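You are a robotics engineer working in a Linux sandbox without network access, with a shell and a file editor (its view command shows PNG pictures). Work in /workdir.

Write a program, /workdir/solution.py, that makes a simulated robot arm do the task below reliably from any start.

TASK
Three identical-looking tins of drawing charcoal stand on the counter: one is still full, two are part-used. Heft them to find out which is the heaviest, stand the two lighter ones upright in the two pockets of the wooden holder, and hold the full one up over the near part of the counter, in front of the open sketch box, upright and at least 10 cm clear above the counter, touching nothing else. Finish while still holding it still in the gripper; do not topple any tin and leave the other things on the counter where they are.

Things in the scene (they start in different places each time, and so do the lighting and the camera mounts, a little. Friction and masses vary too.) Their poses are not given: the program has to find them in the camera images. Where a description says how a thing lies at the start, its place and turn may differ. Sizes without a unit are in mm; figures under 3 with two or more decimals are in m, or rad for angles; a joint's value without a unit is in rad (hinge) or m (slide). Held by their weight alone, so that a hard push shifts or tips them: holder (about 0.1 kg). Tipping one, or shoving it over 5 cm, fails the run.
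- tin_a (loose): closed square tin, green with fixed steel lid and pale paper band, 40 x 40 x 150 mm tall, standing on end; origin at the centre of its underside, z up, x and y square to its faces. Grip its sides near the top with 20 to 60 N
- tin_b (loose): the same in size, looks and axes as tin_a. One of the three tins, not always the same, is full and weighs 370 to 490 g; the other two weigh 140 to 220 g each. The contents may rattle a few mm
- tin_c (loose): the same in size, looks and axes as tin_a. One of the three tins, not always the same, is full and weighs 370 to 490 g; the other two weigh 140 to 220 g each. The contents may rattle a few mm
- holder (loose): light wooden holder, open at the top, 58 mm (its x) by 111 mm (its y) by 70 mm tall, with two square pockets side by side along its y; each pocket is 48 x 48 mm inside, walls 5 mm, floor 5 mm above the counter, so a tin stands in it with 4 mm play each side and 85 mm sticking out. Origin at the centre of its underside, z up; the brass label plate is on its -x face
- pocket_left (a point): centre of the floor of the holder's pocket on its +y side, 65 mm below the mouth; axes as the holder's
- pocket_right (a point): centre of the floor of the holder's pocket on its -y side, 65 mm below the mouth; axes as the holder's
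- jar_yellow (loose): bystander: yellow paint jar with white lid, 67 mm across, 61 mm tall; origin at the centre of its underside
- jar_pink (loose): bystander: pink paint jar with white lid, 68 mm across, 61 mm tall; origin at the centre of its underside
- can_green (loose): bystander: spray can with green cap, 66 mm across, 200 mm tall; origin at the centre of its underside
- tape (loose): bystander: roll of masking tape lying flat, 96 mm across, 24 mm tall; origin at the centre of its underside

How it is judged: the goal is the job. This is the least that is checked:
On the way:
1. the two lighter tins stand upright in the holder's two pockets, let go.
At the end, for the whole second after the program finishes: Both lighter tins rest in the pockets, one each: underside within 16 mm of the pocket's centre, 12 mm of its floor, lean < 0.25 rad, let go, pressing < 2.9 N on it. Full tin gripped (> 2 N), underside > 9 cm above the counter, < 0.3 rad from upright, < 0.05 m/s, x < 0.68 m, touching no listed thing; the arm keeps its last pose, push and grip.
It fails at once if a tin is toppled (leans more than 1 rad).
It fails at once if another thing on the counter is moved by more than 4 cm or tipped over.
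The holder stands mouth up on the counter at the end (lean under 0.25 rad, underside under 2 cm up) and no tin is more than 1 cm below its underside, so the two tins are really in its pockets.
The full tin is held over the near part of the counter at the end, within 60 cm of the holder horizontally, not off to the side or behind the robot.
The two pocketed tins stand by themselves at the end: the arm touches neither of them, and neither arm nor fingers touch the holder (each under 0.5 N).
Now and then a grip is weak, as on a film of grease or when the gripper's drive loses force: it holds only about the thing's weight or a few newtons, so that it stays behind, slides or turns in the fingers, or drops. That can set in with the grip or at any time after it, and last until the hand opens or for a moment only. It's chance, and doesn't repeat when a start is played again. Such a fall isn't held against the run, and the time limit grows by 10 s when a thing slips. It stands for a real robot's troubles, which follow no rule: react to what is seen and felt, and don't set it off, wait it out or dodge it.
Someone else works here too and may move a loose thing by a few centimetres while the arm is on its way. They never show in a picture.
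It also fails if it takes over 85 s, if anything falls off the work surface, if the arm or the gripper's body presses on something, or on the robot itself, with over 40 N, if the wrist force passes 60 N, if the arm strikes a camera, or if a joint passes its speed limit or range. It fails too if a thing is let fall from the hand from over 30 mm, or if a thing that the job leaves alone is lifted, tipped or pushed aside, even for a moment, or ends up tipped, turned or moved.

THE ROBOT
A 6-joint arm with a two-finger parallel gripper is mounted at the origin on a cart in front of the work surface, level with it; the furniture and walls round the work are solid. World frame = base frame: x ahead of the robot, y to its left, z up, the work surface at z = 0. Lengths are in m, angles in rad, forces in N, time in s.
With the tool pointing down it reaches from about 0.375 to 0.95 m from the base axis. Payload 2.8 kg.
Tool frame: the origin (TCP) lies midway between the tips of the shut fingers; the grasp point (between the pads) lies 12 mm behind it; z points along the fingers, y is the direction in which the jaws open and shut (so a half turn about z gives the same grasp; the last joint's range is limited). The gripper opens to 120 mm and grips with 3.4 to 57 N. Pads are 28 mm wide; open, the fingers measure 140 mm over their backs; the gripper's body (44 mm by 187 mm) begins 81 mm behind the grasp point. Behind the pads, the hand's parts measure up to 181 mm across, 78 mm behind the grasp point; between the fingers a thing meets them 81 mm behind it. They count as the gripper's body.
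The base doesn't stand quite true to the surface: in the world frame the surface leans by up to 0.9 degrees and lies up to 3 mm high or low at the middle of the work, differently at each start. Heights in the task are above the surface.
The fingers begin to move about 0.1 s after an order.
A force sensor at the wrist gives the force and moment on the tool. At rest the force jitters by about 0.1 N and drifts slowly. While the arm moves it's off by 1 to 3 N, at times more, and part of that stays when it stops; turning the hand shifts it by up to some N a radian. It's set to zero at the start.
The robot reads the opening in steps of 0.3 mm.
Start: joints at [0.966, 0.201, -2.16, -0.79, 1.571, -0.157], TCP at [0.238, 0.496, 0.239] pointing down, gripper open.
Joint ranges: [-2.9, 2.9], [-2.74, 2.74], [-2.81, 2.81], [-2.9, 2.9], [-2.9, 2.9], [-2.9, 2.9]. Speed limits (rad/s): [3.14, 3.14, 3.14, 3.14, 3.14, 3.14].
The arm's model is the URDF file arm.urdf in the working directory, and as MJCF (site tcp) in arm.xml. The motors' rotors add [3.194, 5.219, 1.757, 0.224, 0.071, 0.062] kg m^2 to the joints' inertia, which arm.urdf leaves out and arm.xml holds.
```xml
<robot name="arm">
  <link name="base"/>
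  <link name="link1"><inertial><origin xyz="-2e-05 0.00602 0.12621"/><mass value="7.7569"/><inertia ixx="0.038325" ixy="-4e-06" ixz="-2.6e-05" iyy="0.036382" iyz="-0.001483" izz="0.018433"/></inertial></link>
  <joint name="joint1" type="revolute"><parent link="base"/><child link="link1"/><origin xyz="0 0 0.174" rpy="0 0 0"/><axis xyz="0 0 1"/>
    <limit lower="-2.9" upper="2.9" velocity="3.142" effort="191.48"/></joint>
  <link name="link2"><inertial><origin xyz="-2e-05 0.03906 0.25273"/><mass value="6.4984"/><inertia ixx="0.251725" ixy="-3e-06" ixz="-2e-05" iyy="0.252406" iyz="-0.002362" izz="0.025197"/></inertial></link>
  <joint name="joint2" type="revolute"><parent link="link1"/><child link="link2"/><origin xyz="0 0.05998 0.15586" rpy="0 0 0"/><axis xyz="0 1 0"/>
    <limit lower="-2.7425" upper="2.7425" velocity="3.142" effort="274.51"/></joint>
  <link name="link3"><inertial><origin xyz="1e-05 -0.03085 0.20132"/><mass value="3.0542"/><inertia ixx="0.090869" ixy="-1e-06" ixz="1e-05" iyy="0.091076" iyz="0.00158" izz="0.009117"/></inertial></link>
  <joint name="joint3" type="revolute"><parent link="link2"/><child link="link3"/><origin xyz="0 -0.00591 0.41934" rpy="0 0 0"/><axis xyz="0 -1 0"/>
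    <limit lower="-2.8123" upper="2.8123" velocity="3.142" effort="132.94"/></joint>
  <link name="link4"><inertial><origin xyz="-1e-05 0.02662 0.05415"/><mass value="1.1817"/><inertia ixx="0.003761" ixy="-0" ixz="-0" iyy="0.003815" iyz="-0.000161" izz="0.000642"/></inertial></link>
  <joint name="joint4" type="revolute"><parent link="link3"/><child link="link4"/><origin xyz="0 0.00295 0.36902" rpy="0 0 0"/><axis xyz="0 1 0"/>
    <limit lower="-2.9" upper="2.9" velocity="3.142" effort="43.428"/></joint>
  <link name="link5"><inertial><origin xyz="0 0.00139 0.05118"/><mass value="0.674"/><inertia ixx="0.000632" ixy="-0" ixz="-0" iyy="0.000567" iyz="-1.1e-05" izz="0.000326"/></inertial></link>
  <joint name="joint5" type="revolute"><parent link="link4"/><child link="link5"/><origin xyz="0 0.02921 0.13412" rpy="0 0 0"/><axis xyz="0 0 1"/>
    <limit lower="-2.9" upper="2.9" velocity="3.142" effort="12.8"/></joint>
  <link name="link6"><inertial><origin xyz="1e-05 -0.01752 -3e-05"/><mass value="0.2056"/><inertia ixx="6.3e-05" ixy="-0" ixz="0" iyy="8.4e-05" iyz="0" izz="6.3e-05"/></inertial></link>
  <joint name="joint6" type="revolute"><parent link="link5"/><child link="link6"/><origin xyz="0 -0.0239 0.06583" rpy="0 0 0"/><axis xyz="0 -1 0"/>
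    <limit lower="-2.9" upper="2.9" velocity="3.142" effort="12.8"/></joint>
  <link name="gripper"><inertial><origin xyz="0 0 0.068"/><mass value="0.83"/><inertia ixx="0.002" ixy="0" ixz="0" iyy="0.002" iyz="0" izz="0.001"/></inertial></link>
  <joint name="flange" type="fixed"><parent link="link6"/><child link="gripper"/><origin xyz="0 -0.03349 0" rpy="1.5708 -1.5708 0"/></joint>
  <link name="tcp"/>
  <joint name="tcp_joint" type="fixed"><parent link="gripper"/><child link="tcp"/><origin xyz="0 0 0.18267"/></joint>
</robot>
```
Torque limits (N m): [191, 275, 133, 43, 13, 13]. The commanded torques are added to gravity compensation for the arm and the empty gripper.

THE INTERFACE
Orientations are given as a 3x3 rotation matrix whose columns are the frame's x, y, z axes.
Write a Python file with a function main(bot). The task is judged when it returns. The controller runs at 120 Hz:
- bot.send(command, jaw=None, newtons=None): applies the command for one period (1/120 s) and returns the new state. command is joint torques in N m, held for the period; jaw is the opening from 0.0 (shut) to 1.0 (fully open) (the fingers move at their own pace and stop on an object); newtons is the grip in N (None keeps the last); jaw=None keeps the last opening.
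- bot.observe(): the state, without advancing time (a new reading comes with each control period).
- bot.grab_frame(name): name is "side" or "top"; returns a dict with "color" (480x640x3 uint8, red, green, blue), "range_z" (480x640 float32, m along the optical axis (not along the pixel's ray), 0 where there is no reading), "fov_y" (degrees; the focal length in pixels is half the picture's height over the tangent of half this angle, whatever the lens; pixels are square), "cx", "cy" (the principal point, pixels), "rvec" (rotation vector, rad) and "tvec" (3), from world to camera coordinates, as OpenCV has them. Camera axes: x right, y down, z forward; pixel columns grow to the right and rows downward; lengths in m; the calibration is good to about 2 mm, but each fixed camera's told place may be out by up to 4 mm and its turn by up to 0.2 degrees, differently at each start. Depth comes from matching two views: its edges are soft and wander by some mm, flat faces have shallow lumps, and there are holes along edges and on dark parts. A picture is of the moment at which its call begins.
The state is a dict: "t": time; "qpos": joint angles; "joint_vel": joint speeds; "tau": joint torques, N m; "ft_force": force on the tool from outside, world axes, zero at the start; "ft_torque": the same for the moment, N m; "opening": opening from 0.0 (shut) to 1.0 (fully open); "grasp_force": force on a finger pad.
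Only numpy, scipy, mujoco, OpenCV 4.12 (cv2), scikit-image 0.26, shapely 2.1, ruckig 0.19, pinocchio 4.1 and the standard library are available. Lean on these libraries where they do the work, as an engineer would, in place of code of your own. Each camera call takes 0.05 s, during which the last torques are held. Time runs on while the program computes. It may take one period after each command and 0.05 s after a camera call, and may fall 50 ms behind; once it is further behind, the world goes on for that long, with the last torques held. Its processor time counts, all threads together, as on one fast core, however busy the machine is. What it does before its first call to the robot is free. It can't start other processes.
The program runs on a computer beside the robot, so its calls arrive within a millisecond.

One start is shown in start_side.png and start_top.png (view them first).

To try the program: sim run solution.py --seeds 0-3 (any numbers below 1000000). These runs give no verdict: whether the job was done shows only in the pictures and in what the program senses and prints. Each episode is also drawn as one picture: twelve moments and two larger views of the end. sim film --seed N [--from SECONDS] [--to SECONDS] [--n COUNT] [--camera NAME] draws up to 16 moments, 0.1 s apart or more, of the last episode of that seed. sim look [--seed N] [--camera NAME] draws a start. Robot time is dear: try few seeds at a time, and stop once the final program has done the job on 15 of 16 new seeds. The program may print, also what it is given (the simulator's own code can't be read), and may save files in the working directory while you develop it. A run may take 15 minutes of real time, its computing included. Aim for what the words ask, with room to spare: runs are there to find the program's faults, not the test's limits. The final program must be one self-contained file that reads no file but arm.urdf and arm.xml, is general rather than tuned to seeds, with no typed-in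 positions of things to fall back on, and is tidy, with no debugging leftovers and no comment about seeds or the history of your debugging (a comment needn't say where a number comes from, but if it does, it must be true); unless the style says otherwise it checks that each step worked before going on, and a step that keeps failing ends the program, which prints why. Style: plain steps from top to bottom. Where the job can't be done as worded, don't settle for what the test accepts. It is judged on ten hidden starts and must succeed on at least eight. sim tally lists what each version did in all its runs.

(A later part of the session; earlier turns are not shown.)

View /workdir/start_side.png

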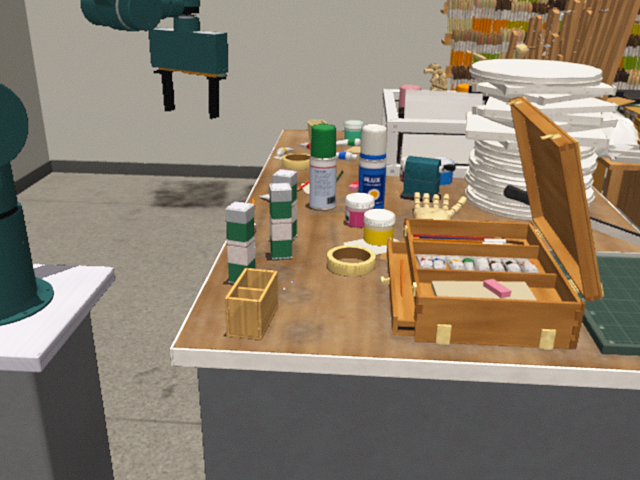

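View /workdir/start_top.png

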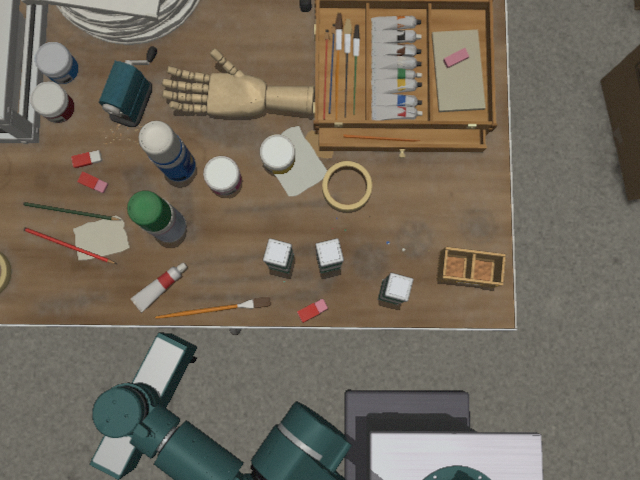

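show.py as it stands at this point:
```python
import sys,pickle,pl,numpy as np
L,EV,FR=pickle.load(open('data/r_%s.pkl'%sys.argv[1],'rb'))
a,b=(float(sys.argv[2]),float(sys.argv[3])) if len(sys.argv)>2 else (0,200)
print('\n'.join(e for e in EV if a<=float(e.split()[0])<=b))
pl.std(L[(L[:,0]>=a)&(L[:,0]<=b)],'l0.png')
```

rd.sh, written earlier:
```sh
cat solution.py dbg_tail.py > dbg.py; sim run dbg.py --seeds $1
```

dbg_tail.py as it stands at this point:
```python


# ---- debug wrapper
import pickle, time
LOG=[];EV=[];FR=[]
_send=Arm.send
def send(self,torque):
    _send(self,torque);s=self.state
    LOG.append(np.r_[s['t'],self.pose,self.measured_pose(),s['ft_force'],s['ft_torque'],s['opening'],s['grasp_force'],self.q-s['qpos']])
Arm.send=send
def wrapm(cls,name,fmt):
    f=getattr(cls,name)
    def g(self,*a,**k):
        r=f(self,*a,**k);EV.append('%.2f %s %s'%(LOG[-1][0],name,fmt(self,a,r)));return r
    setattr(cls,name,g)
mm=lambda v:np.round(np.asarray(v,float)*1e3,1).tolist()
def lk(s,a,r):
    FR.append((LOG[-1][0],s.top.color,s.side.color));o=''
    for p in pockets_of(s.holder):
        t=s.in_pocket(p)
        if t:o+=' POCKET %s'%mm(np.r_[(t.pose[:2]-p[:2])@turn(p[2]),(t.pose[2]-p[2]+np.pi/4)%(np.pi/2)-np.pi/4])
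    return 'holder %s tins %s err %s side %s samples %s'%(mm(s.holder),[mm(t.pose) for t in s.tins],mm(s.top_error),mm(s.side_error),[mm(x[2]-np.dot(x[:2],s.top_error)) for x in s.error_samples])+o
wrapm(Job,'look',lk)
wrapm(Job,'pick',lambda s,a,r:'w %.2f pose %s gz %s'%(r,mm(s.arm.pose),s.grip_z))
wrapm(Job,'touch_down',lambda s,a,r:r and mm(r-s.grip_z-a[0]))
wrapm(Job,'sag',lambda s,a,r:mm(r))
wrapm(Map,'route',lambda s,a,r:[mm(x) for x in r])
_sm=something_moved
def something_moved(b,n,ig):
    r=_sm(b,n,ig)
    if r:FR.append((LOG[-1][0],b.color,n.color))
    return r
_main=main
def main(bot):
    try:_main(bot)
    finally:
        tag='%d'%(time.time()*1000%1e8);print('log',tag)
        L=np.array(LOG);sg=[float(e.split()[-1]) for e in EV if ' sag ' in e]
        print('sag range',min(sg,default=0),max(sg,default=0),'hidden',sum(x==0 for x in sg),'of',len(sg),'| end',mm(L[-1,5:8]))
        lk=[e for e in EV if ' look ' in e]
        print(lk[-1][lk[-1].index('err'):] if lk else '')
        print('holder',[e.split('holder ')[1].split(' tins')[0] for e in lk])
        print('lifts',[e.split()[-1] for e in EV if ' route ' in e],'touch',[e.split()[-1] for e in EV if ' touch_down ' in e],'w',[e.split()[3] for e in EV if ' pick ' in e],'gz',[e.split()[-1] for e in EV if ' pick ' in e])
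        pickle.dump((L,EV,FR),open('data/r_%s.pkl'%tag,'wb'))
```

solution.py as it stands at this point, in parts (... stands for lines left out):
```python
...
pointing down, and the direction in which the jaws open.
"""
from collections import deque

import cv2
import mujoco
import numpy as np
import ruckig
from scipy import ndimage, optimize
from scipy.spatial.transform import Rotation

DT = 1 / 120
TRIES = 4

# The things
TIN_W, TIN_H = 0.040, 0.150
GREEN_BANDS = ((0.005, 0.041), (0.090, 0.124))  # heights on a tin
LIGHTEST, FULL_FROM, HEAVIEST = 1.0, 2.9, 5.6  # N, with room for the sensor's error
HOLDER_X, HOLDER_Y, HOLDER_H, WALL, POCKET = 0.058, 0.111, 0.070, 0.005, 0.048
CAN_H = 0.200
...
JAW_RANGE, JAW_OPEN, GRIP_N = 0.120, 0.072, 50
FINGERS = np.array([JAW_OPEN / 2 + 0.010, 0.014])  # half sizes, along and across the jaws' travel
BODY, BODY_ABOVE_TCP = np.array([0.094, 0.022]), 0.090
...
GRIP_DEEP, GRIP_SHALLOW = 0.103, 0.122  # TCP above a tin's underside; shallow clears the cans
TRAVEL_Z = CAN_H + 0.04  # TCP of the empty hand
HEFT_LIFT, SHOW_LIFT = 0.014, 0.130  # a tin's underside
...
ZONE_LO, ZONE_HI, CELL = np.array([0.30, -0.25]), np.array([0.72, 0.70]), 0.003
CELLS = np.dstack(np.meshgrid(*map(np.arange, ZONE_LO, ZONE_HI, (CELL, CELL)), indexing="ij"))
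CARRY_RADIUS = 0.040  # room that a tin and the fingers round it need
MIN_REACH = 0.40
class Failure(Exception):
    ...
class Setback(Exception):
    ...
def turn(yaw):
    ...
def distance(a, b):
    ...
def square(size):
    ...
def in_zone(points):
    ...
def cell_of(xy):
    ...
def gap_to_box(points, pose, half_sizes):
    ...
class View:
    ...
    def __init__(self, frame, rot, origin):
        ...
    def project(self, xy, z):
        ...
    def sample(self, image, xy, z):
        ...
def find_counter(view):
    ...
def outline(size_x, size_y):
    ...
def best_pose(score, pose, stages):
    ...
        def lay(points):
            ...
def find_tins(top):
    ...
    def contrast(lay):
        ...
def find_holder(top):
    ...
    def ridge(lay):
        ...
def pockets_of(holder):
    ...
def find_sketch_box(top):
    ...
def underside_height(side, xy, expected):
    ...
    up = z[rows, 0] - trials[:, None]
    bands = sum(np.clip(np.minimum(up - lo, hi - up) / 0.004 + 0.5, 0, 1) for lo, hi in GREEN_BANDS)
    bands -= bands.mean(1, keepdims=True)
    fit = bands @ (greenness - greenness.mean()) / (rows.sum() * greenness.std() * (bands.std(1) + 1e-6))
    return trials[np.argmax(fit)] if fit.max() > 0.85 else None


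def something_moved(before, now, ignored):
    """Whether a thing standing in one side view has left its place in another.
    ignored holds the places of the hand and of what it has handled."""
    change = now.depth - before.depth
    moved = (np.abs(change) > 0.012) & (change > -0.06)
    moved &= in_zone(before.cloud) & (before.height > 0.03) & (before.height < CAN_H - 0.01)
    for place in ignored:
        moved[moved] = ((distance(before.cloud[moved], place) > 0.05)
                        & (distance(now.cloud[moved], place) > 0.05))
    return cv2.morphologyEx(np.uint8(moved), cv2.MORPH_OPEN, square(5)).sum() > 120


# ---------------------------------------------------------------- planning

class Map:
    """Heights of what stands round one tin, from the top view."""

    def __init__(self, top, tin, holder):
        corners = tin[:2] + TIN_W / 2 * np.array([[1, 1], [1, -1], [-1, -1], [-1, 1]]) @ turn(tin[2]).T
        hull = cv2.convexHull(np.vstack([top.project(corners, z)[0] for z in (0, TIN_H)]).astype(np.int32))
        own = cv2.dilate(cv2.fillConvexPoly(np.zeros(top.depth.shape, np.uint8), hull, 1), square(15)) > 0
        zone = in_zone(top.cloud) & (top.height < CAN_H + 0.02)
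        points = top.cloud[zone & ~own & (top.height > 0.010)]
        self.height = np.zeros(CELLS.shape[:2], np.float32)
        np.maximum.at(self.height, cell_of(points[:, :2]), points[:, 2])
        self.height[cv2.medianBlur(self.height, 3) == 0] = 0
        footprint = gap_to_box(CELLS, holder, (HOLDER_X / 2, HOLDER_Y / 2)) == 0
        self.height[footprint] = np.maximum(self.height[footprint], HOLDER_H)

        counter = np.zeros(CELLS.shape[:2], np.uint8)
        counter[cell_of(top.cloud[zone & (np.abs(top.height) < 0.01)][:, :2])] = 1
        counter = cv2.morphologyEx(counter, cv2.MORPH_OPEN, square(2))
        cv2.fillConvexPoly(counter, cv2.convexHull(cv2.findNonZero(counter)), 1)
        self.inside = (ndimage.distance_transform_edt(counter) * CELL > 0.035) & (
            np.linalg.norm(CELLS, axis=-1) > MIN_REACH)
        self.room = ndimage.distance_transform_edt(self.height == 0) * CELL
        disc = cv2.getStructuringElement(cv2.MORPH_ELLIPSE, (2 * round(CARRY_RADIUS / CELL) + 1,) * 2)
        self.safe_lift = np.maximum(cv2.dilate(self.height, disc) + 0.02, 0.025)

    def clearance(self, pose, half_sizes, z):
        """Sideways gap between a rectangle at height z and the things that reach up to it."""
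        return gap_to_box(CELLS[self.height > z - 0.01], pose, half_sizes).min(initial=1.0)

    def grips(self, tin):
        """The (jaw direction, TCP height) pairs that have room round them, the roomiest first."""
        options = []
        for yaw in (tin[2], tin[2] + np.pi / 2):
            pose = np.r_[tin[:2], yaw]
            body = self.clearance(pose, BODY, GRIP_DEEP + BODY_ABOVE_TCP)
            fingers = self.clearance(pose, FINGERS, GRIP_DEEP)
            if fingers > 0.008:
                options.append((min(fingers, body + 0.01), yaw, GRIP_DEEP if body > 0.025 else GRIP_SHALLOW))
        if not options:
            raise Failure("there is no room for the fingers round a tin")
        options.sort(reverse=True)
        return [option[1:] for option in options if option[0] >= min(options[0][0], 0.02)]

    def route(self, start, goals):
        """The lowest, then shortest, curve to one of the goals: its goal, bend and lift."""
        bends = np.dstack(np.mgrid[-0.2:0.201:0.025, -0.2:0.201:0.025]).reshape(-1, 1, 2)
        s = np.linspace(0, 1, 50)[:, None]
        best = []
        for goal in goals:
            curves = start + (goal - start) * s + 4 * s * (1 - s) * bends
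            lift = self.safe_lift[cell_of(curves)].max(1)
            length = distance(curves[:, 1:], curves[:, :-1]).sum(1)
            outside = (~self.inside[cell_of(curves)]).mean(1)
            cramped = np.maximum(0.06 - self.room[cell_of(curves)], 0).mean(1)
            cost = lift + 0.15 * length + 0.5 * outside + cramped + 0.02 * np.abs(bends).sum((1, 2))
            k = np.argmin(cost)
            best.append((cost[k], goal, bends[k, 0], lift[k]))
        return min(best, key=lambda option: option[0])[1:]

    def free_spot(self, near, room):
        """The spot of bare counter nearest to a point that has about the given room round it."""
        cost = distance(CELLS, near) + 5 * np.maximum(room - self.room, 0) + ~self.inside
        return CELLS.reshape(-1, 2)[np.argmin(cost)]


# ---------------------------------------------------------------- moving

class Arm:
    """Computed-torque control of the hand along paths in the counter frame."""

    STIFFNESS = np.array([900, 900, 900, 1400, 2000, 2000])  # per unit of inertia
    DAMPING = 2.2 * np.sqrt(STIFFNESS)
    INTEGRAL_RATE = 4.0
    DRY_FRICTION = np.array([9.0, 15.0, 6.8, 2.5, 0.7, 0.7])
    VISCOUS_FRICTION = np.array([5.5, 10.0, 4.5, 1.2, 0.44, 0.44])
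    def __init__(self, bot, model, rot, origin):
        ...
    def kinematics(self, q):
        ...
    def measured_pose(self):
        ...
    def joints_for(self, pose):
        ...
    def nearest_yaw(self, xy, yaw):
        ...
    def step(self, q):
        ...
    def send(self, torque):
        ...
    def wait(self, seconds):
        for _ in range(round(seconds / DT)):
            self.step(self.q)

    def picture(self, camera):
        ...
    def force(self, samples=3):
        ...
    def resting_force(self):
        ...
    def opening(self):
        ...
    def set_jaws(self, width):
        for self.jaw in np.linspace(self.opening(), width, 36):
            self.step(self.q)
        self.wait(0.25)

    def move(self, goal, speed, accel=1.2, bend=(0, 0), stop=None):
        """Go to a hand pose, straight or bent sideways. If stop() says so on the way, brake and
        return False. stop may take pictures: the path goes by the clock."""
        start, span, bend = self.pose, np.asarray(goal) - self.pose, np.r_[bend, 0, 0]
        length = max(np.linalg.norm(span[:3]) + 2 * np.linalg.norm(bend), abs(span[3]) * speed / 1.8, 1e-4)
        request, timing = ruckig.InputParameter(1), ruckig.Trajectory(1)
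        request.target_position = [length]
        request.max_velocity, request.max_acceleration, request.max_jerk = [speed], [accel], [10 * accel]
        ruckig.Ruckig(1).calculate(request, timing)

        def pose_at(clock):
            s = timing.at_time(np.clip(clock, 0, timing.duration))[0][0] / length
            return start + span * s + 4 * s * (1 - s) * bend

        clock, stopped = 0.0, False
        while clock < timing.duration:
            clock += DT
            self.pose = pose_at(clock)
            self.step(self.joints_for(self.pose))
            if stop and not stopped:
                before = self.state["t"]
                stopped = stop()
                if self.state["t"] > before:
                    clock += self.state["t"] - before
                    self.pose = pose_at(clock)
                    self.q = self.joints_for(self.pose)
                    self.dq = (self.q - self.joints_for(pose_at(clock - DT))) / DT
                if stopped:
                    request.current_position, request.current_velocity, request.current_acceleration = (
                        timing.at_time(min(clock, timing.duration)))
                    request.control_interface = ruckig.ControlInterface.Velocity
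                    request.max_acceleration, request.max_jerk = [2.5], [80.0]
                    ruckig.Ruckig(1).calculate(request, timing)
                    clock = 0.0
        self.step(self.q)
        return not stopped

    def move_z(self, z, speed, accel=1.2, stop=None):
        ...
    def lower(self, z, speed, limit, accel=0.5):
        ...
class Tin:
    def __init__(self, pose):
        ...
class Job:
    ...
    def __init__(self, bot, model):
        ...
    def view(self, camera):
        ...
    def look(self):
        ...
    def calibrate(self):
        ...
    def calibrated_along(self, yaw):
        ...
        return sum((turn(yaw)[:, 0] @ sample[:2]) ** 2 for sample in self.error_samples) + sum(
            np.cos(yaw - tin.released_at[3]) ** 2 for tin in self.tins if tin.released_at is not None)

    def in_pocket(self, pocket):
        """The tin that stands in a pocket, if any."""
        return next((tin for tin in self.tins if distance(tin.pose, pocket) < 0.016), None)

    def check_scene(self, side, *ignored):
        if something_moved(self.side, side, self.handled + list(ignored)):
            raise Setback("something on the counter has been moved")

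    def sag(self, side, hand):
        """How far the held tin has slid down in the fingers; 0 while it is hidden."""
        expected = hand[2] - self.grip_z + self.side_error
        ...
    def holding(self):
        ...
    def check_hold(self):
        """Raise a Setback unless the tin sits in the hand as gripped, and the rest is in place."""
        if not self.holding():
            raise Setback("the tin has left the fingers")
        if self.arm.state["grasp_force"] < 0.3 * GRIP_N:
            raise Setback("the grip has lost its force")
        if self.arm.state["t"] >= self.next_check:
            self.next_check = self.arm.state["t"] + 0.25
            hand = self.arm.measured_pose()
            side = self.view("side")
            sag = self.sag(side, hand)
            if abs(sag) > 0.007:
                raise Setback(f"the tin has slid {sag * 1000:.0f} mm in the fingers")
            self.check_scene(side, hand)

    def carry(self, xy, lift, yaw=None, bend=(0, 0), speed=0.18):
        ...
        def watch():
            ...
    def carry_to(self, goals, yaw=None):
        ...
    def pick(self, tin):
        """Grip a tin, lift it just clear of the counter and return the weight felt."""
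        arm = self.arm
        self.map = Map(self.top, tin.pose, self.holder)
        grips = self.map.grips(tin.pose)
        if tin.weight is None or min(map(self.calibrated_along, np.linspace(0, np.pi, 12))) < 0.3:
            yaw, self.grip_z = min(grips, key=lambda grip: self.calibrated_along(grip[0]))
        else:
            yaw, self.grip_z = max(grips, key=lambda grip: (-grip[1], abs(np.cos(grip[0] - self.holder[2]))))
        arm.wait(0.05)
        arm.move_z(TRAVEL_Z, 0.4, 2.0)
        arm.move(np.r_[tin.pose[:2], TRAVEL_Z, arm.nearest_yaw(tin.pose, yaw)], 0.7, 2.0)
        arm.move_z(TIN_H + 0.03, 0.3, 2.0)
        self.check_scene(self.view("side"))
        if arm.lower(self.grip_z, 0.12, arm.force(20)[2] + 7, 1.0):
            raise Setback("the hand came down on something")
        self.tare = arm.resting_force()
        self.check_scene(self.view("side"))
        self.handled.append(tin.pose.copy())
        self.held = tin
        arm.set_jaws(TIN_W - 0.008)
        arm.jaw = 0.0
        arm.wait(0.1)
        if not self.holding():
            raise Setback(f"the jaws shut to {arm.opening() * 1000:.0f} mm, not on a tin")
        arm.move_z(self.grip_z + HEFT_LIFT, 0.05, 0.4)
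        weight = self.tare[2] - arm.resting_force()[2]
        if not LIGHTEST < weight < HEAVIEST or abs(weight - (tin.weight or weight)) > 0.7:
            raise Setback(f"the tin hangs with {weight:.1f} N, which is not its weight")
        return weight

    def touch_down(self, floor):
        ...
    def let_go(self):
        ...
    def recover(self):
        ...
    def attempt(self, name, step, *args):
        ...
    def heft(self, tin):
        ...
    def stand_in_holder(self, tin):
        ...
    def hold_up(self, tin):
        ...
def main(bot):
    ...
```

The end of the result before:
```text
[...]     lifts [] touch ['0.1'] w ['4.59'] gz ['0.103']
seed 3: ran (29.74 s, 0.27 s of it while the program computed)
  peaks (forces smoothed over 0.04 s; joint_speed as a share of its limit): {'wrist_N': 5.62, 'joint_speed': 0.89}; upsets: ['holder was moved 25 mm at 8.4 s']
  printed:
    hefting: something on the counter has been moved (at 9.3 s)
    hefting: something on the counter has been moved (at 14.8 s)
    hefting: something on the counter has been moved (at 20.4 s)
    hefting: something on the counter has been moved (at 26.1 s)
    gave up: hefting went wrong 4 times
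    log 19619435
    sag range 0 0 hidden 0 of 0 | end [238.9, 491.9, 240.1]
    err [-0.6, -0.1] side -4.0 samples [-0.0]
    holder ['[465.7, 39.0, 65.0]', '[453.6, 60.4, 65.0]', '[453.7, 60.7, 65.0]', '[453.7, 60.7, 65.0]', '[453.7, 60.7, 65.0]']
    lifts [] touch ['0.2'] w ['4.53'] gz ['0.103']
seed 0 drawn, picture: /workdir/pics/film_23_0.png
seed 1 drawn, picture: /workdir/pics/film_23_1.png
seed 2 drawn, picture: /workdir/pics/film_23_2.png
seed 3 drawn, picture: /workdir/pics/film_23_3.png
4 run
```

```bash
cd /workdir; python3 - <<'E'
s=open('/workdir/solution.py').read()
a=s.index('def something_moved');b=s.index('# ---------------------------------------------------------------- planning')
s=s[:a]+'''def something_moved(before, now, hand_end, handled):
    """Whether a thing standing in one side view has left its place in another. hand_end is the
    lowest point of the hand or its load; handled holds places that the robot has changed itself."""
    change = now.depth - before.depth
    moved = (np.abs(change) > 0.012) & (change > -0.06)
    moved &= in_zone(before.cloud) & (before.height > 0.03) & (before.height < CAN_H - 0.01)
    was, seen = before.cloud[moved], now.cloud[moved]
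    own = (distance(seen, hand_end) < 0.065) & (seen[:, 2] > hand_end[2] - 0.015)
    for place in handled:
        own |= (distance(was, place) < 0.05) | (distance(seen, place) < 0.05)
    moved[moved] = ~own
    return cv2.morphologyEx(np.uint8(moved), cv2.MORPH_OPEN, square(5)).sum() > 120


'''+s[b:]
s=s.replace('''    def check_scene(self, side, *ignored):
        if something_moved(self.side, side, self.handled + list(ignored)):''','''    def check_scene(self, side, hand):
        hand_end = hand[:3] - [0, 0, self.grip_z if self.held else 0]
        if something_moved(self.side, side, hand_end, self.handled):''')
s=s.replace('self.check_scene(self.view("side"))','self.check_scene(self.view("side"), arm.pose)')
s=s.replace("speed / 1.8","speed / 1.3")
open('/workdir/solution.py','w').write(s)
d=open('dbg_tail.py').read().replace("(b,n,ig)","(b,n,*ig)");open('dbg_tail.py','w').write(d)
E
cat > t4.py <<'E'
s=open('solution.py').read().replace("return cv2.morphologyEx(np.uint8(moved), cv2.MORPH_OPEN, square(5)).sum() > 120","return moved,cv2.morphologyEx(np.uint8(moved), cv2.MORPH_OPEN, square(5))")
exec(s)
import pickle,glob,time
ims=[]
for f in sorted(glob.glob('data/e_*')):
    L,frames,R,o=pickle.load(open(f,'rb'));b=View(frames[0][2],R,o);H=[]
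    for tag,pose,sd,tp in frames[1:]:
        t0=time.time();n=View(sd,R,o);held=tag in('up','high','far')
        if tag=='up':H.append(pose)
        m,k=something_moved(b,n,pose[:3]-[0,0,.118*held],H);u=underside_height(n,pose[:2],pose[2]-.118) if held else None
        print(tag,m.sum(),k.sum(),u and round(u-pose[2]+.118,4),round(time.time()-t0,3))
        im=n.color[...,::-1].copy();im[m]=(255,0,0);im[k>0]=(0,0,255);ims.append(im[80:380,170:440])
cv2.imwrite('m.png',np.vstack([np.hstack(ims[i:i+6]) for i in range(0,24,6)]))
E
python3 t4.py
```

View /workdir/m.png

```text
hover 377 0 None 0.023
grip 330 0 None 0.026
up 433 0 -0.006 0.029
hover 1534 1015 None 0.019
grip 1535 984 None 0.018
up 1401 866 -0.005 0.023
hover 1350 848 None 0.022
grip 1375 888 None 0.019
up 1300 899 -0.004 0.025
high 1385 904 -0.005 0.019
far 1283 850 -0.004 0.026
end 1371 865 None 0.017
hover 503 0 None 0.015
grip 457 0 None 0.012
up 449 0 0.0 0.03
hover 360 0 None 0.018
grip 413 0 None 0.016
up 540 0 -0.001 0.019
hover 294 0 None 0.022
grip 341 0 None 0.016
up 288 0 0.0 0.027
high 260 0 0.0 0.022
far 233 0 -0.001 0.024
end 224 0 None 0.022
```

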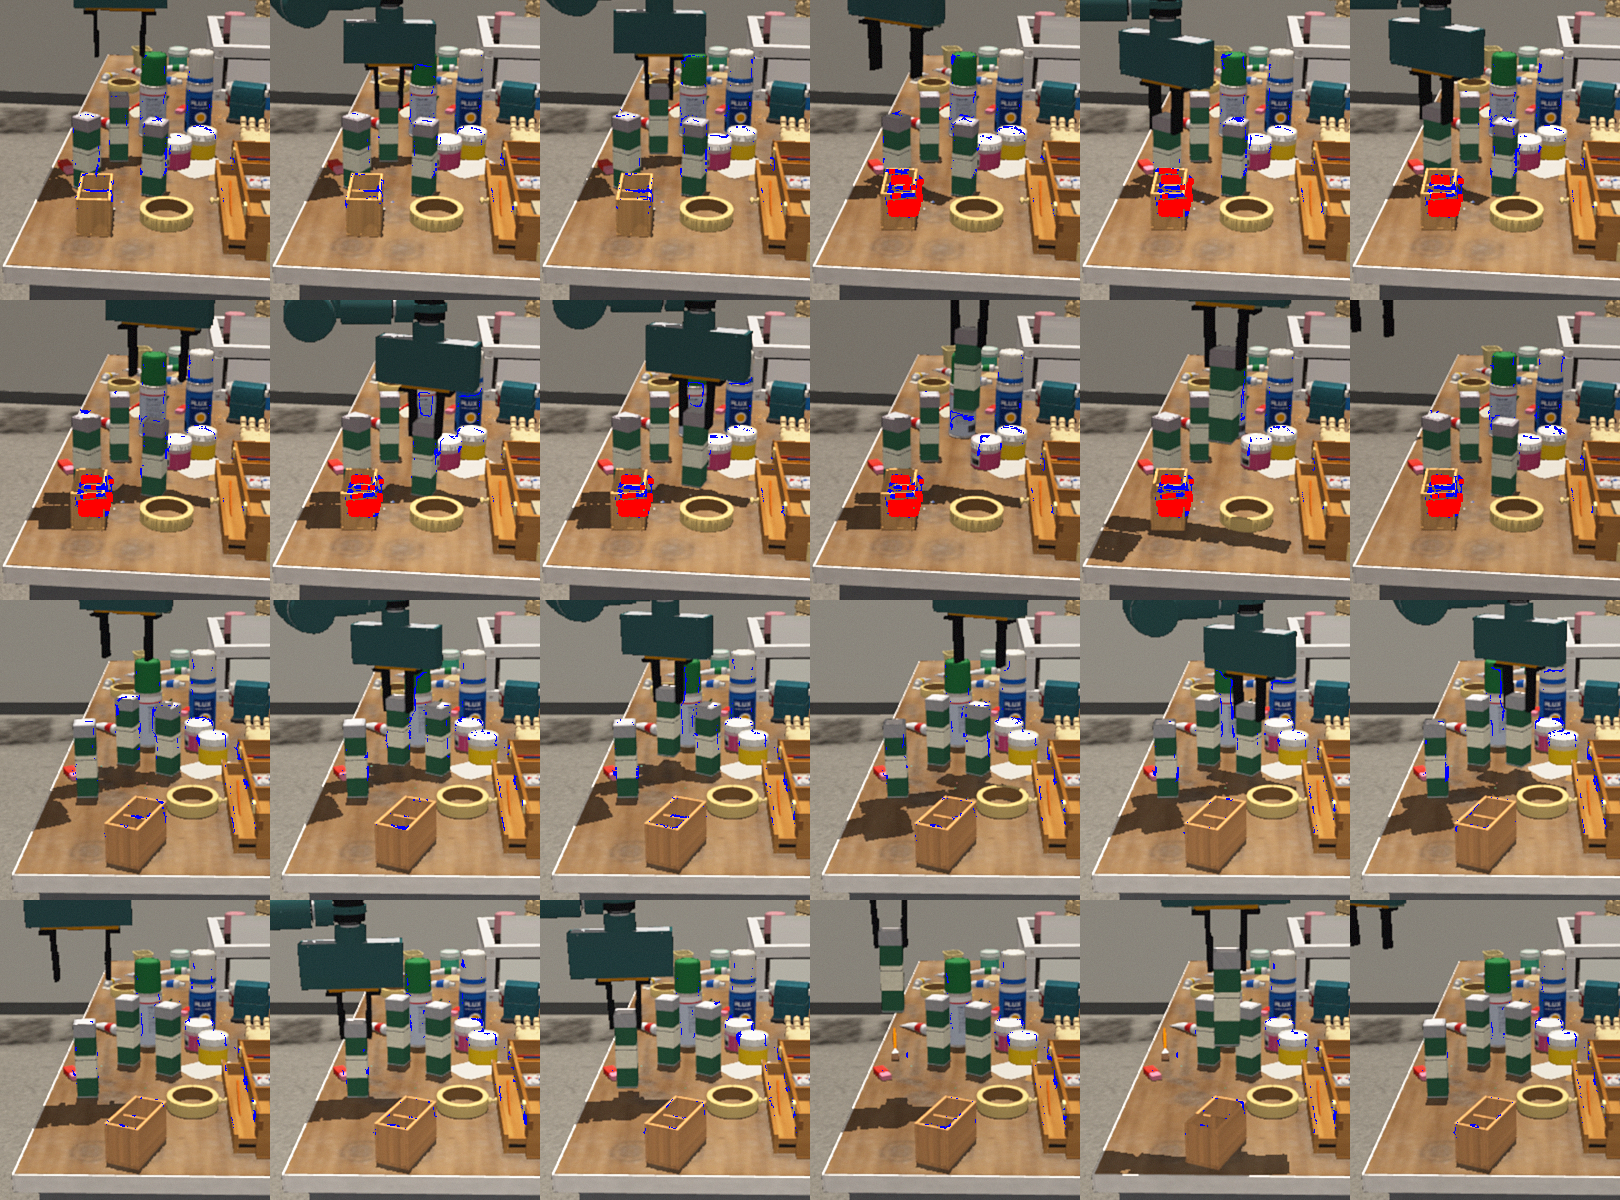

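```bash
cd /workdir; sed -i 's/square(5)).sum() > 120/square(5)).sum() > 70/' solution.py; sh rd.sh 0-3
```

```text
seed 0: stopped at 41.75 s: the program stopped with an error, or used up its computing time (41.75 s, 0.1 s of it while the program computed)
  peaks (forces smoothed over 0.04 s; joint_speed as a share of its limit): {'wrist_N': 5.6, 'joint_speed': 0.8}
  printed:
    Traceback (most recent call last):
      File "/workdir/dbg.py", line 777, in main
        try:_main(bot)
            ~~~~~^^^^^
      File "/workdir/dbg.py", line 737, in main
        job.attempt("standing a tin in the holder", job.stand_in_holder, tin)
        ~~~~~~~~~~~^^^^^^^^^^^^^^^^^^^^^^^^^^^^^^^^^^^^^^^^^^^^^^^^^^^^^^^^^^
      File "/workdir/dbg.py", line 662, in attempt
        return step(*args)
      File "/workdir/dbg.py", line 695, in stand_in_holder
        if (arm.lower(self.grip_z + HOLDER_H + 0.008, 0.08, limit + 2)
            ~~~~~~~~~^^^^^^^^^^^^^^^^^^^^^^^^^^^^^^^^^^^^^^^^^^^^^^^^^
      File "/workdir/dbg.py", line 465, in lower
        touched = not self.move_z(z, speed, accel, stop=lambda: self.force(2)[2] > limit)
                      ~~~~~~~~~~~^^^^^^^^^^^^^^^^^^^^^^^^^^^^^^^^^^^^^^^^^^^^^^^^^^^^^^^^
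      File "/workdir/dbg.py", line 461, in move_z
        return self.move(np.r_[self.pose[:2], z, self.pose[3]], speed, accel, stop=stop)
               ~~~~~~~~~^^^^^^^^^^^^^^^^^^^^^^^^^^^^^^^^^^^^^^^^^^^^^^^^^^^^^^^^^^^^^^^^
      File "/workdir/dbg.py", line 431, in move
        ruckig.Ruckig(1).calculate(request, timing)
        ~~~~~~~~~~~~~~~~~~~~~~~~~~^^^^^^^^^^^^^^^^^
    ruckig.RuckigError: 
    [ruckig] error in step 1, dof: 0 input: 
    inp.current_position = [0]
    inp.current_velocity = [0]
    inp.current_acceleration = [0]
    inp.target_position = [0.01000000000000001]
    inp.target_velocity = [0]
    inp.target_acceleration = [0]
    inp.max_velocity = [0.08]
    inp.max_acceleration = [0.5]
    inp.max_jerk = [5]
    inp.max_position = [inf]
    inp.min_position = [-inf]
    
    hefting: the tin slid in the fingers while it was weighed (at 20.1 s)
    weights: 171 g, 188 g, 437 g
    log 19788571
    sag range -2.0 -0.0 hidden 9 of 16 | end [521.0, -65.6, 191.1]
    err [1.6, 0.8] side -1.0 samples [-0.1, 0.2, 0.2]
    holder ['[532.7, -40.3, -389.1]', '[531.3, -40.9, -389.1]', '[531.1, -41.2, -384.1]']
    lifts ['25.0]'] touch ['0.1', '0.1', '12.2', '12.2', '-0.2'] w ['4.29', '1.84', '1.86', '1.68', '2.04'] gz ['0.103', '0.103', '0.103', '0.103', '0.103']
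seed 1: stopped at 34.83 s: the program stopped with an error, or used up its computing time (34.83 s, 0.12 s of it while the program computed)
  peaks (forces smoothed over 0.04 s; joint_speed as a share of its limit): {'wrist_N': 5.46, 'joint_speed': 0.61}
  printed:
    Traceback (most recent call last):
      File "/workdir/dbg.py", line 777, in main
        try:_main(bot)
            ~~~~~^^^^^
      File "/workdir/dbg.py", line 737, in main
        job.attempt("standing a tin in the holder", job.stand_in_holder, tin)
        ~~~~~~~~~~~^^^^^^^^^^^^^^^^^^^^^^^^^^^^^^^^^^^^^^^^^^^^^^^^^^^^^^^^^^
      File "/workdir/dbg.py", line 662, in attempt
        return step(*args)
      File "/workdir/dbg.py", line 695, in stand_in_holder
        if (arm.lower(self.grip_z + HOLDER_H + 0.008, 0.08, limit + 2)
            ~~~~~~~~~^^^^^^^^^^^^^^^^^^^^^^^^^^^^^^^^^^^^^^^^^^^^^^^^^
      File "/workdir/dbg.py", line 465, in lower
        touched = not self.move_z(z, speed, accel, stop=lambda: self.force(2)[2] > limit)
                      ~~~~~~~~~~~^^^^^^^^^^^^^^^^^^^^^^^^^^^^^^^^^^^^^^^^^^^^^^^^^^^^^^^^
      File "/workdir/dbg.py", line 461, in move_z
        return self.move(np.r_[self.pose[:2], z, self.pose[3]], speed, accel, stop=stop)
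               ~~~~~~~~~^^^^^^^^^^^^^^^^^^^^^^^^^^^^^^^^^^^^^^^^^^^^^^^^^^^^^^^^^^^^^^^^
      File "/workdir/dbg.py", line 431, in move
        ruckig.Ruckig(1).calculate(request, timing)
        ~~~~~~~~~~~~~~~~~~~~~~~~~~^^^^^^^^^^^^^^^^^
    ruckig.RuckigError: 
    [ruckig] error in step 1, dof: 0 input: 
    inp.current_position = [0]
    inp.current_velocity = [0]
    inp.current_acceleration = [0]
    inp.target_position = [0.01000000000000001]
    inp.target_velocity = [0]
    inp.target_acceleration = [0]
    inp.max_velocity = [0.08]
    inp.max_acceleration = [0.5]
    inp.max_jerk = [5]
    inp.max_position = [inf]
    inp.min_position = [-inf]
    
    weights: 170 g, 194 g, 435 g
    log 19764075
    sag range -1.0 -0.0 hidden 11 of 16 | end [583.0, -25.3, 191.0]
    err [-1.8, 3.2] side 0.0 samples [0.1, -0.1, 0.0]
    holder ['[572.0, 2.4, 359.1]', '[573.8, -0.8, 359.1]']
    lifts ['25.0]'] touch ['0.2', '0.2', '0.5'] w ['1.90', '4.27', '1.67', '1.62'] gz ['0.103', '0.103', '0.103', '0.103']
seed 2: stopped at 38.22 s: the program stopped with an error, or used up its computing time (38.22 s, 0.12 s of it while the program computed)
  peaks (forces smoothed over 0.04 s; joint_speed as a share of its limit): {'wrist_N': 5.51, 'joint_speed': 0.8}; upsets: ['holder was moved 19 mm at 18.7 s']
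  printed:
    Traceback (most recent call last):
      File "/workdir/dbg.py", line 777, in main
        try:_main(bot)
            ~~~~~^^^^^
      File "/workdir/dbg.py", line 737, in main
        job.attempt("standing a tin in the holder", job.stand_in_holder, tin)
        ~~~~~~~~~~~^^^^^^^^^^^^^^^^^^^^^^^^^^^^^^^^^^^^^^^^^^^^^^^^^^^^^^^^^^
      File "/workdir/dbg.py", line 662, in attempt
        return step(*args)
      File "/workdir/dbg.py", line 695, in stand_in_holder
        if (arm.lower(self.grip_z + HOLDER_H + 0.008, 0.08, limit + 2)
            ~~~~~~~~~^^^^^^^^^^^^^^^^^^^^^^^^^^^^^^^^^^^^^^^^^^^^^^^^^
      File "/workdir/dbg.py", line 465, in lower
        touched = not self.move_z(z, speed, accel, stop=lambda: self.force(2)[2] > limit)
                      ~~~~~~~~~~~^^^^^^^^^^^^^^^^^^^^^^^^^^^^^^^^^^^^^^^^^^^^^^^^^^^^^^^^
      File "/workdir/dbg.py", line 461, in move_z
        return self.move(np.r_[self.pose[:2], z, self.pose[3]], speed, accel, stop=stop)
               ~~~~~~~~~^^^^^^^^^^^^^^^^^^^^^^^^^^^^^^^^^^^^^^^^^^^^^^^^^^^^^^^^^^^^^^^^
      File "/workdir/dbg.py", line 431, in move
        ruckig.Ruckig(1).calculate(request, timing)
        ~~~~~~~~~~~~~~~~~~~~~~~~~~^^^^^^^^^^^^^^^^^
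    ruckig.RuckigError: 
    [ruckig] error in step 1, dof: 0 input: 
    inp.current_position = [0]
    inp.current_velocity = [0]
    inp.current_acceleration = [0]
    inp.target_position = [0.01000000000000001]
    inp.target_velocity = [0]
    inp.target_acceleration = [0]
    inp.max_velocity = [0.08]
    inp.max_acceleration = [0.5]
    inp.max_jerk = [5]
    inp.max_position = [inf]
    inp.min_position = [-inf]
    
    hefting: something on the counter has been moved (at 19.3 s)
    weights: 192 g, 219 g, 468 g
    log 19781489
    sag range -0.0 1.0 hidden 10 of 14 | end [586.0, -71.7, 191.1]
    err [0.3, 1.4] side -2.0 samples [0.1, 0.3, -0.3]
    holder ['[578.4, -36.6, -324.1]', '[594.4, -46.5, -329.1]', '[594.7, -46.9, -329.1]']
    lifts ['25.0]'] touch ['0.1', '0.3', '0.0'] w ['4.59', '1.89', '2.14', '2.25'] gz ['0.103', '0.103', '0.103', '0.103']
seed 3: stopped at 36.38 s: the program stopped with an error, or used up its computing time (36.38 s, 0.16 s of it while the program computed)
  peaks (forces smoothed over 0.04 s; joint_speed as a share of its limit): {'wrist_N': 5.79, 'joint_speed': 0.76}; upsets: ['holder was moved 25 mm at 8.6 s']
  printed:
    Traceback (most recent call last):
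      File "/workdir/dbg.py", line 777, in main
        try:_main(bot)
            ~~~~~^^^^^
      File "/workdir/dbg.py", line 737, in main
        job.attempt("standing a tin in the holder", job.stand_in_holder, tin)
        ~~~~~~~~~~~^^^^^^^^^^^^^^^^^^^^^^^^^^^^^^^^^^^^^^^^^^^^^^^^^^^^^^^^^^
      File "/workdir/dbg.py", line 662, in attempt
        return step(*args)
      File "/workdir/dbg.py", line 695, in stand_in_holder
        if (arm.lower(self.grip_z + HOLDER_H + 0.008, 0.08, limit + 2)
            ~~~~~~~~~^^^^^^^^^^^^^^^^^^^^^^^^^^^^^^^^^^^^^^^^^^^^^^^^^
      File "/workdir/dbg.py", line 465, in lower
        touched = not self.move_z(z, speed, accel, stop=lambda: self.force(2)[2] > limit)
                      ~~~~~~~~~~~^^^^^^^^^^^^^^^^^^^^^^^^^^^^^^^^^^^^^^^^^^^^^^^^^^^^^^^^
      File "/workdir/dbg.py", line 461, in move_z
        return self.move(np.r_[self.pose[:2], z, self.pose[3]], speed, accel, stop=stop)
               ~~~~~~~~~^^^^^^^^^^^^^^^^^^^^^^^^^^^^^^^^^^^^^^^^^^^^^^^^^^^^^^^^^^^^^^^^
      File "/workdir/dbg.py", line 431, in move
        ruckig.Ruckig(1).calculate(request, timing)
        ~~~~~~~~~~~~~~~~~~~~~~~~~~^^^^^^^^^^^^^^^^^
    ruckig.RuckigError: 
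    [ruckig] error in step 1, dof: 0 input: 
    inp.current_position = [0]
    inp.current_velocity = [0]
    inp.current_acceleration = [0]
    inp.target_position = [0.01000000000000001]
    inp.target_velocity = [0]
    inp.target_acceleration = [0]
    inp.max_velocity = [0.08]
    inp.max_acceleration = [0.5]
    inp.max_jerk = [5]
    inp.max_position = [inf]
    inp.min_position = [-inf]
    
    hefting: something on the counter has been moved (at 9.5 s)
    weights: 212 g, 213 g, 458 g
    log 19772370
    sag range -1.0 2.0 hidden 6 of 14 | end [455.3, 34.5, 190.9]
    err [-0.6, -0.3] side -4.0 samples [0.2, -0.2, -0.1]
    holder ['[465.7, 39.0, 65.0]', '[453.4, 60.4, 65.0]', '[453.5, 60.9, 65.0]']
    lifts ['25.0]'] touch ['0.3', '0.2', '0.1'] w ['4.49', '2.09', '2.08', '2.04'] gz ['0.103', '0.103', '0.103', '0.103']
seed 0 drawn, picture: /workdir/pics/film_27_0.png
seed 1 drawn, picture: /workdir/pics/film_27_1.png
seed 2 drawn, picture: /workdir/pics/film_27_2.png
seed 3 drawn, picture: /workdir/pics/film_27_3.png
4 run
```

```bash
cd /workdir; python3 show.py 19788571 14 23
```

View /workdir/l0.png

```text
14.00 touch_down 0.1
19.68 pick w 1.86 pose [579.8, 289.0, 117.0, -2095.6] gz 0.103
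20.09 touch_down 12.2
20.42 touch_down 12.2
```

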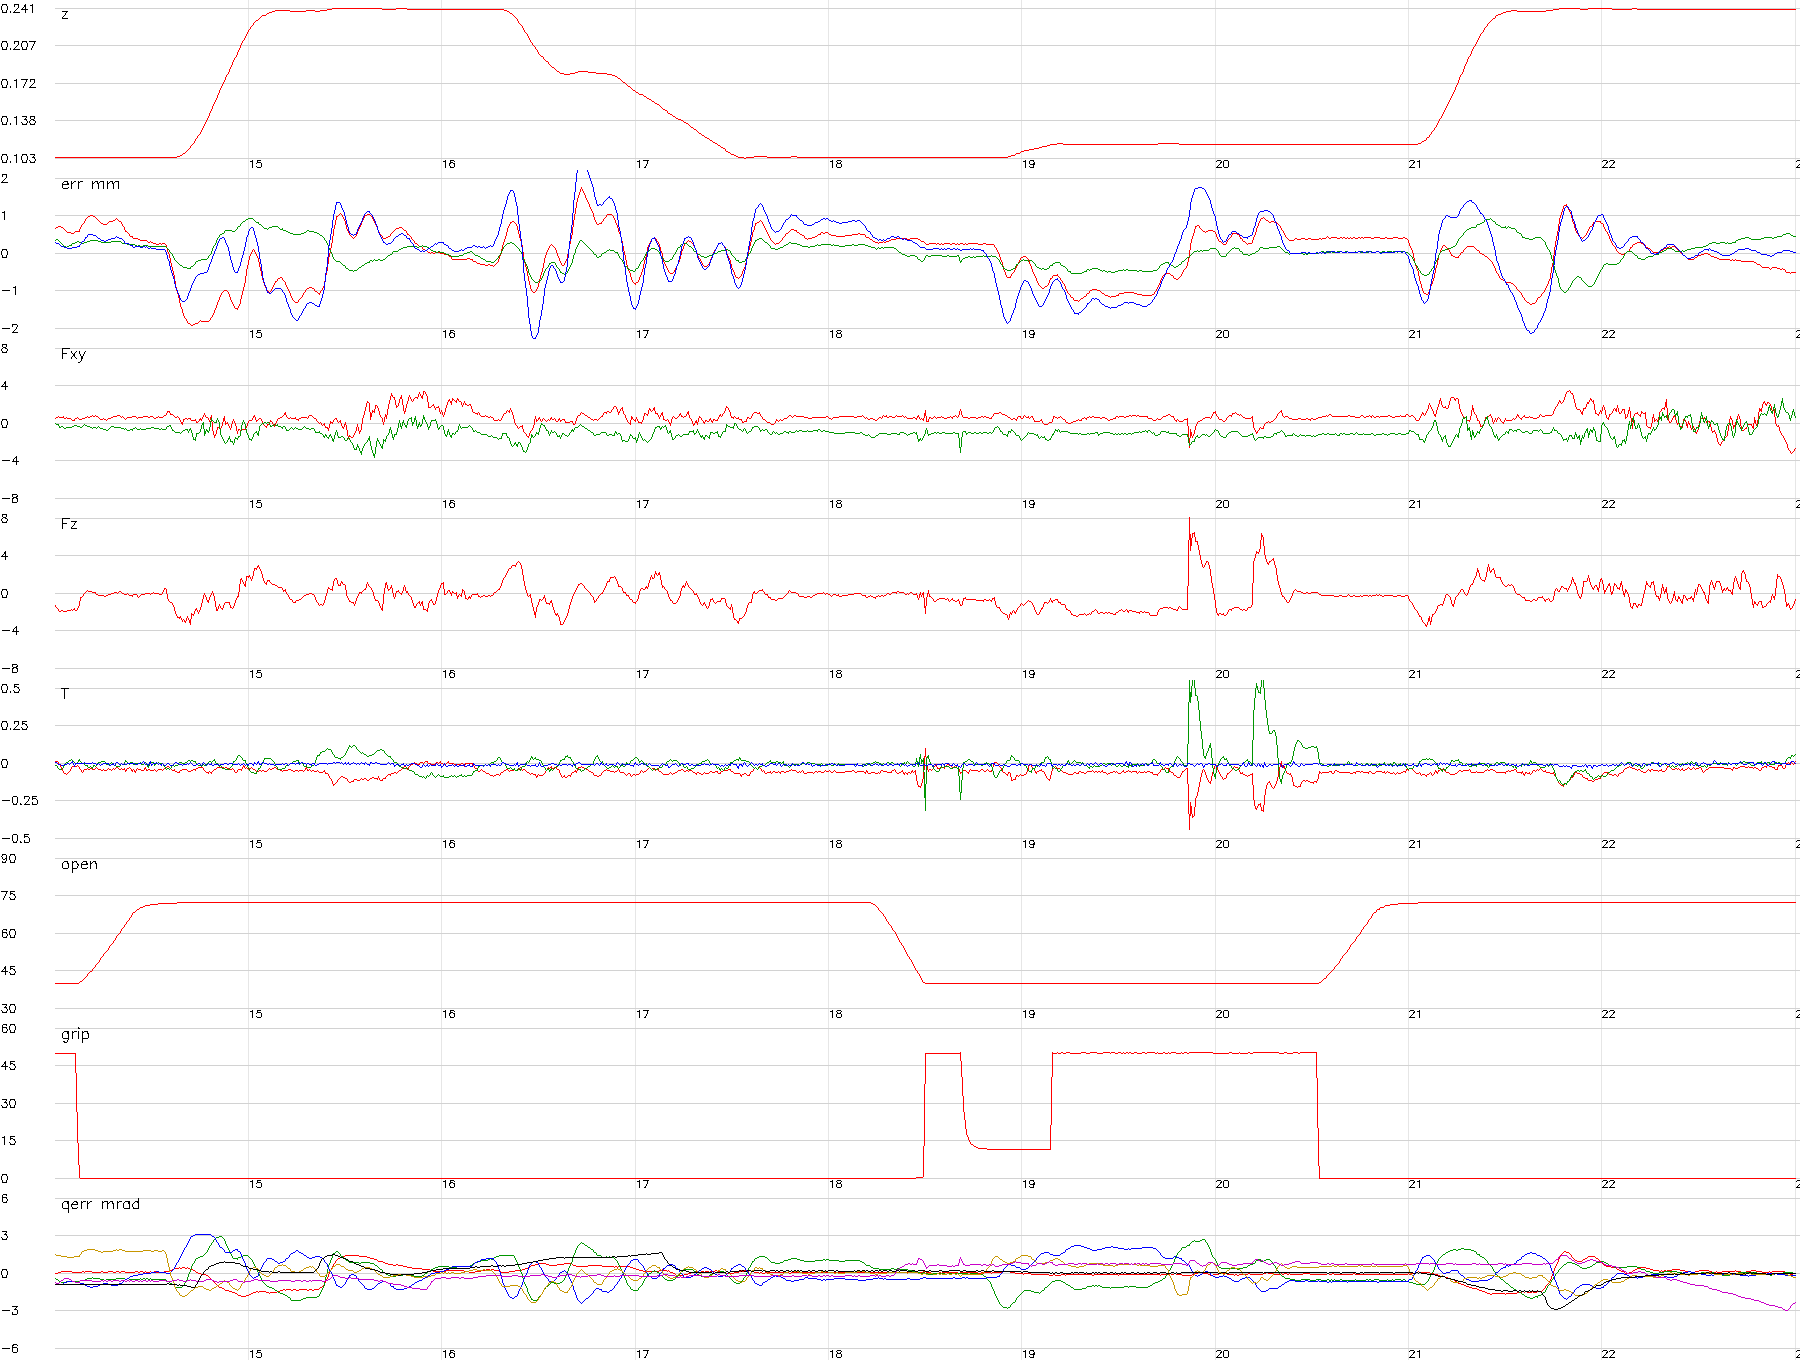

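```bash
cd /workdir; python3 - <<'E'
s=open('/workdir/solution.py').read()
a=s.index('        request, timing = ruckig');b=s.index('        self.step(self.q)\n        return not stopped')
s=s[:a]+'''        speed = min(speed, np.sqrt(length * accel * 2 / np.pi), length / 0.12)
        ramp, slow_at = max(np.pi / 2 * speed / accel, 0.12), length / speed

        def run_up(t):
            u = min(max(t, 0), ramp)
            return speed * (u / 2 - ramp / (2 * np.pi) * np.sin(np.pi * u / ramp) + max(t - ramp, 0))

        def pose_at(t):
            s = (run_up(t) - run_up(t - slow_at)) / length
            return start + span * s + 4 * s * (1 - s) * bend

        clock, rate, stopped = 0.0, 1.0, False
        while clock < slow_at + ramp and rate > 0:
            clock += rate * DT
            self.pose = pose_at(clock)
            self.step(self.joints_for(self.pose))
            if stop and not stopped:
                before = self.state["t"]
                stopped = stop()
                if self.state["t"] > before:
                    clock += self.state["t"] - before
                    self.pose = pose_at(clock)
                    self.q = self.joints_for(self.pose)
                    self.dq = (self.q - self.joints_for(pose_at(clock - DT))) / DT
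            if stopped:
                rate -= self.BRAKING * DT / speed
'''+s[b:]
s=s.replace("import ruckig\n","").replace("    INTEGRAL_RATE = 4.0\n","    INTEGRAL_RATE = 5.0\n    BRAKING = 2.0  # m/s^2\n")
s=s.replace('''self.arm.state["grasp_force"] < 0.3 * GRIP_N''','''self.arm.state["grasp_force"] < 0.7 * GRIP_N''')
open('/workdir/solution.py','w').write(s)
d=open('dbg_tail.py').read().replace("'hidden',sum(x==0 for x in sg)","'hidden',sum(HID)").replace("_main=main","""HID=[];_uh=underside_height
def underside_height(*a):
    r=_uh(*a);HID.append(r is None);return r
_main=main""").replace("        pickle.dump(","""        g=L[:,16];w=(abs(L[:,15]*.12-.04)<.002)&(g<45)&(g>0.01);lab,n=ndimage.label(w)
        print('weak',[(round(L[lab==i,0][0],1),round(np.ptp(L[lab==i,0]),1),round(np.median(g[lab==i]),1)) for i in range(1,n+1) if (lab==i).sum()>8])
        pickle.dump(""");open('dbg_tail.py','w').write(d)
E
sh rd.sh 0-3
```

```text
seed 0: ran (69.85 s, 0.21 s of it while the program computed)
  peaks (forces smoothed over 0.04 s; joint_speed as a share of its limit): {'wrist_N': 6.84, 'joint_speed': 0.79}
  printed:
    weights: 186 g, 195 g, 440 g
    standing a tin in the holder: something on the counter has been moved (at 42.3 s)
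    done: the lighter tins are in the holder and the full one is held up
    log 20031825
    sag range -2.0 2.0 hidden 0 of 51 | end [504.0, 98.1, 232.9]
    err [0.9, 0.1] side -1.0 samples [0.1, 0.1, -0.1] POCKET [1.9, -1.5, 12.1] POCKET [2.5, -2.9, 22.6]
    holder ['[532.7, -40.3, -389.1]', '[531.7, -40.4, -389.1]', '[531.3, -40.0, -389.1]', '[531.4, -39.6, -394.1]', '[531.7, -38.6, -414.1]']
    lifts ['25.0]', '25.0]', '25.0]'] touch ['0.0', '0.1', '0.2', '-0.2', '0.2'] w ['4.32', '1.91', '1.82', '2.09', '1.76', '4.41'] gz ['0.103', '0.103', '0.103', '0.103', '0.103', '0.103']
    weak [(np.float64(48.2), np.float64(8.9), np.float64(36.9))]
seed 1: ran (67.33 s, 0.15 s of it while the program computed)
  peaks (forces smoothed over 0.04 s; joint_speed as a share of its limit): {'wrist_N': 6.84, 'joint_speed': 0.78}
  printed:
    weights: 168 g, 210 g, 462 g
    done: the lighter tins are in the holder and the full one is held up
    log 20012156
    sag range -2.0 -0.0 hidden 0 of 46 | end [509.9, 118.6, 232.5]
    err [-1.2, 2.9] side 0.0 samples [0.2, -0.0, 0.1] POCKET [3.1, -2.8, 34.5] POCKET [1.9, -3.0, 42.5]
    holder ['[572.0, 2.4, 359.1]', '[573.2, -0.6, 359.1]', '[573.0, -0.6, 349.1]', '[570.7, 0.7, 334.1]']
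    lifts ['25.0]', '25.0]', '25.0]'] touch ['0.3', '0.0', '0.2', '0.5', '0.6'] w ['2.06', '4.53', '1.65', '1.76', '2.23', '4.43'] gz ['0.103', '0.103', '0.103', '0.103', '0.103', '0.103']
    weak []
seed 2: ran (71.68 s, 0.1 s of it while the program computed)
  peaks (forces smoothed over 0.04 s; joint_speed as a share of its limit): {'wrist_N': 7.08, 'joint_speed': 0.73}; upsets: ['holder was moved 19 mm at 19.6 s']
  printed:
    hefting: something on the counter has been moved (at 20.2 s)
    weights: 200 g, 250 g, 451 g
    done: the lighter tins are in the holder and the full one is held up
    log 20062398
    sag range -2.0 2.0 hidden 0 of 47 | end [497.7, 107.2, 232.9]
    err [0.7, 0.8] side -2.0 samples [-0.1, -0.2, 0.1] POCKET [1.8, -1.0, -3.2] POCKET [2.1, -0.7, -3.2]
    holder ['[578.4, -36.6, -324.1]', '[594.5, -46.3, -329.1]', '[594.5, -46.2, -329.1]', '[594.4, -46.3, -324.1]', '[594.0, -45.3, -324.1]']
    lifts ['25.0]', '25.0]', '25.0]'] touch ['0.1', '0.2', '0.1', '-0.1', '0.2'] w ['4.42', '1.97', '2.45', '2.07', '2.05', '4.34'] gz ['0.103', '0.103', '0.103', '0.103', '0.103', '0.103']
    weak []
seed 3: ran (68.8 s, 0.24 s of it while the program computed)
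  peaks (forces smoothed over 0.04 s; joint_speed as a share of its limit): {'wrist_N': 6.07, 'joint_speed': 0.76}; upsets: ['holder was moved 25 mm at 9.4 s']
  printed:
    hefting: something on the counter has been moved (at 10.3 s)
    weights: 200 g, 209 g, 449 g
    done: the lighter tins are in the holder and the full one is held up
    log 20017340
    sag range -1.0 2.0 hidden 5 of 43 | end [533.6, 172.9, 232.4]
    err [-0.6, -0.4] side -4.0 samples [0.2, -0.2, -0.1] POCKET [1.8, -2.2, 2.5] POCKET [1.6, -1.4, 18.5]
    holder ['[465.7, 39.0, 65.0]', '[453.5, 60.4, 65.0]', '[453.5, 61.0, 65.0]', '[453.4, 61.0, 60.0]', '[452.0, 61.3, 55.0]']
    lifts ['25.0]', '25.0]', '25.0]'] touch ['0.2', '0.1', '0.2', '-0.4', '-0.2'] w ['4.41', '2.05', '1.96', '2.17', '1.85', '4.52'] gz ['0.103', '0.103', '0.103', '0.103', '0.103', '0.103']
    weak []
seed 0 drawn, picture: /workdir/pics/film_31_0.png
seed 1 drawn, picture: /workdir/pics/film_31_1.png
seed 2 drawn, picture: /workdir/pics/film_31_2.png
seed 3 drawn, picture: /workdir/pics/film_31_3.png
4 run
```

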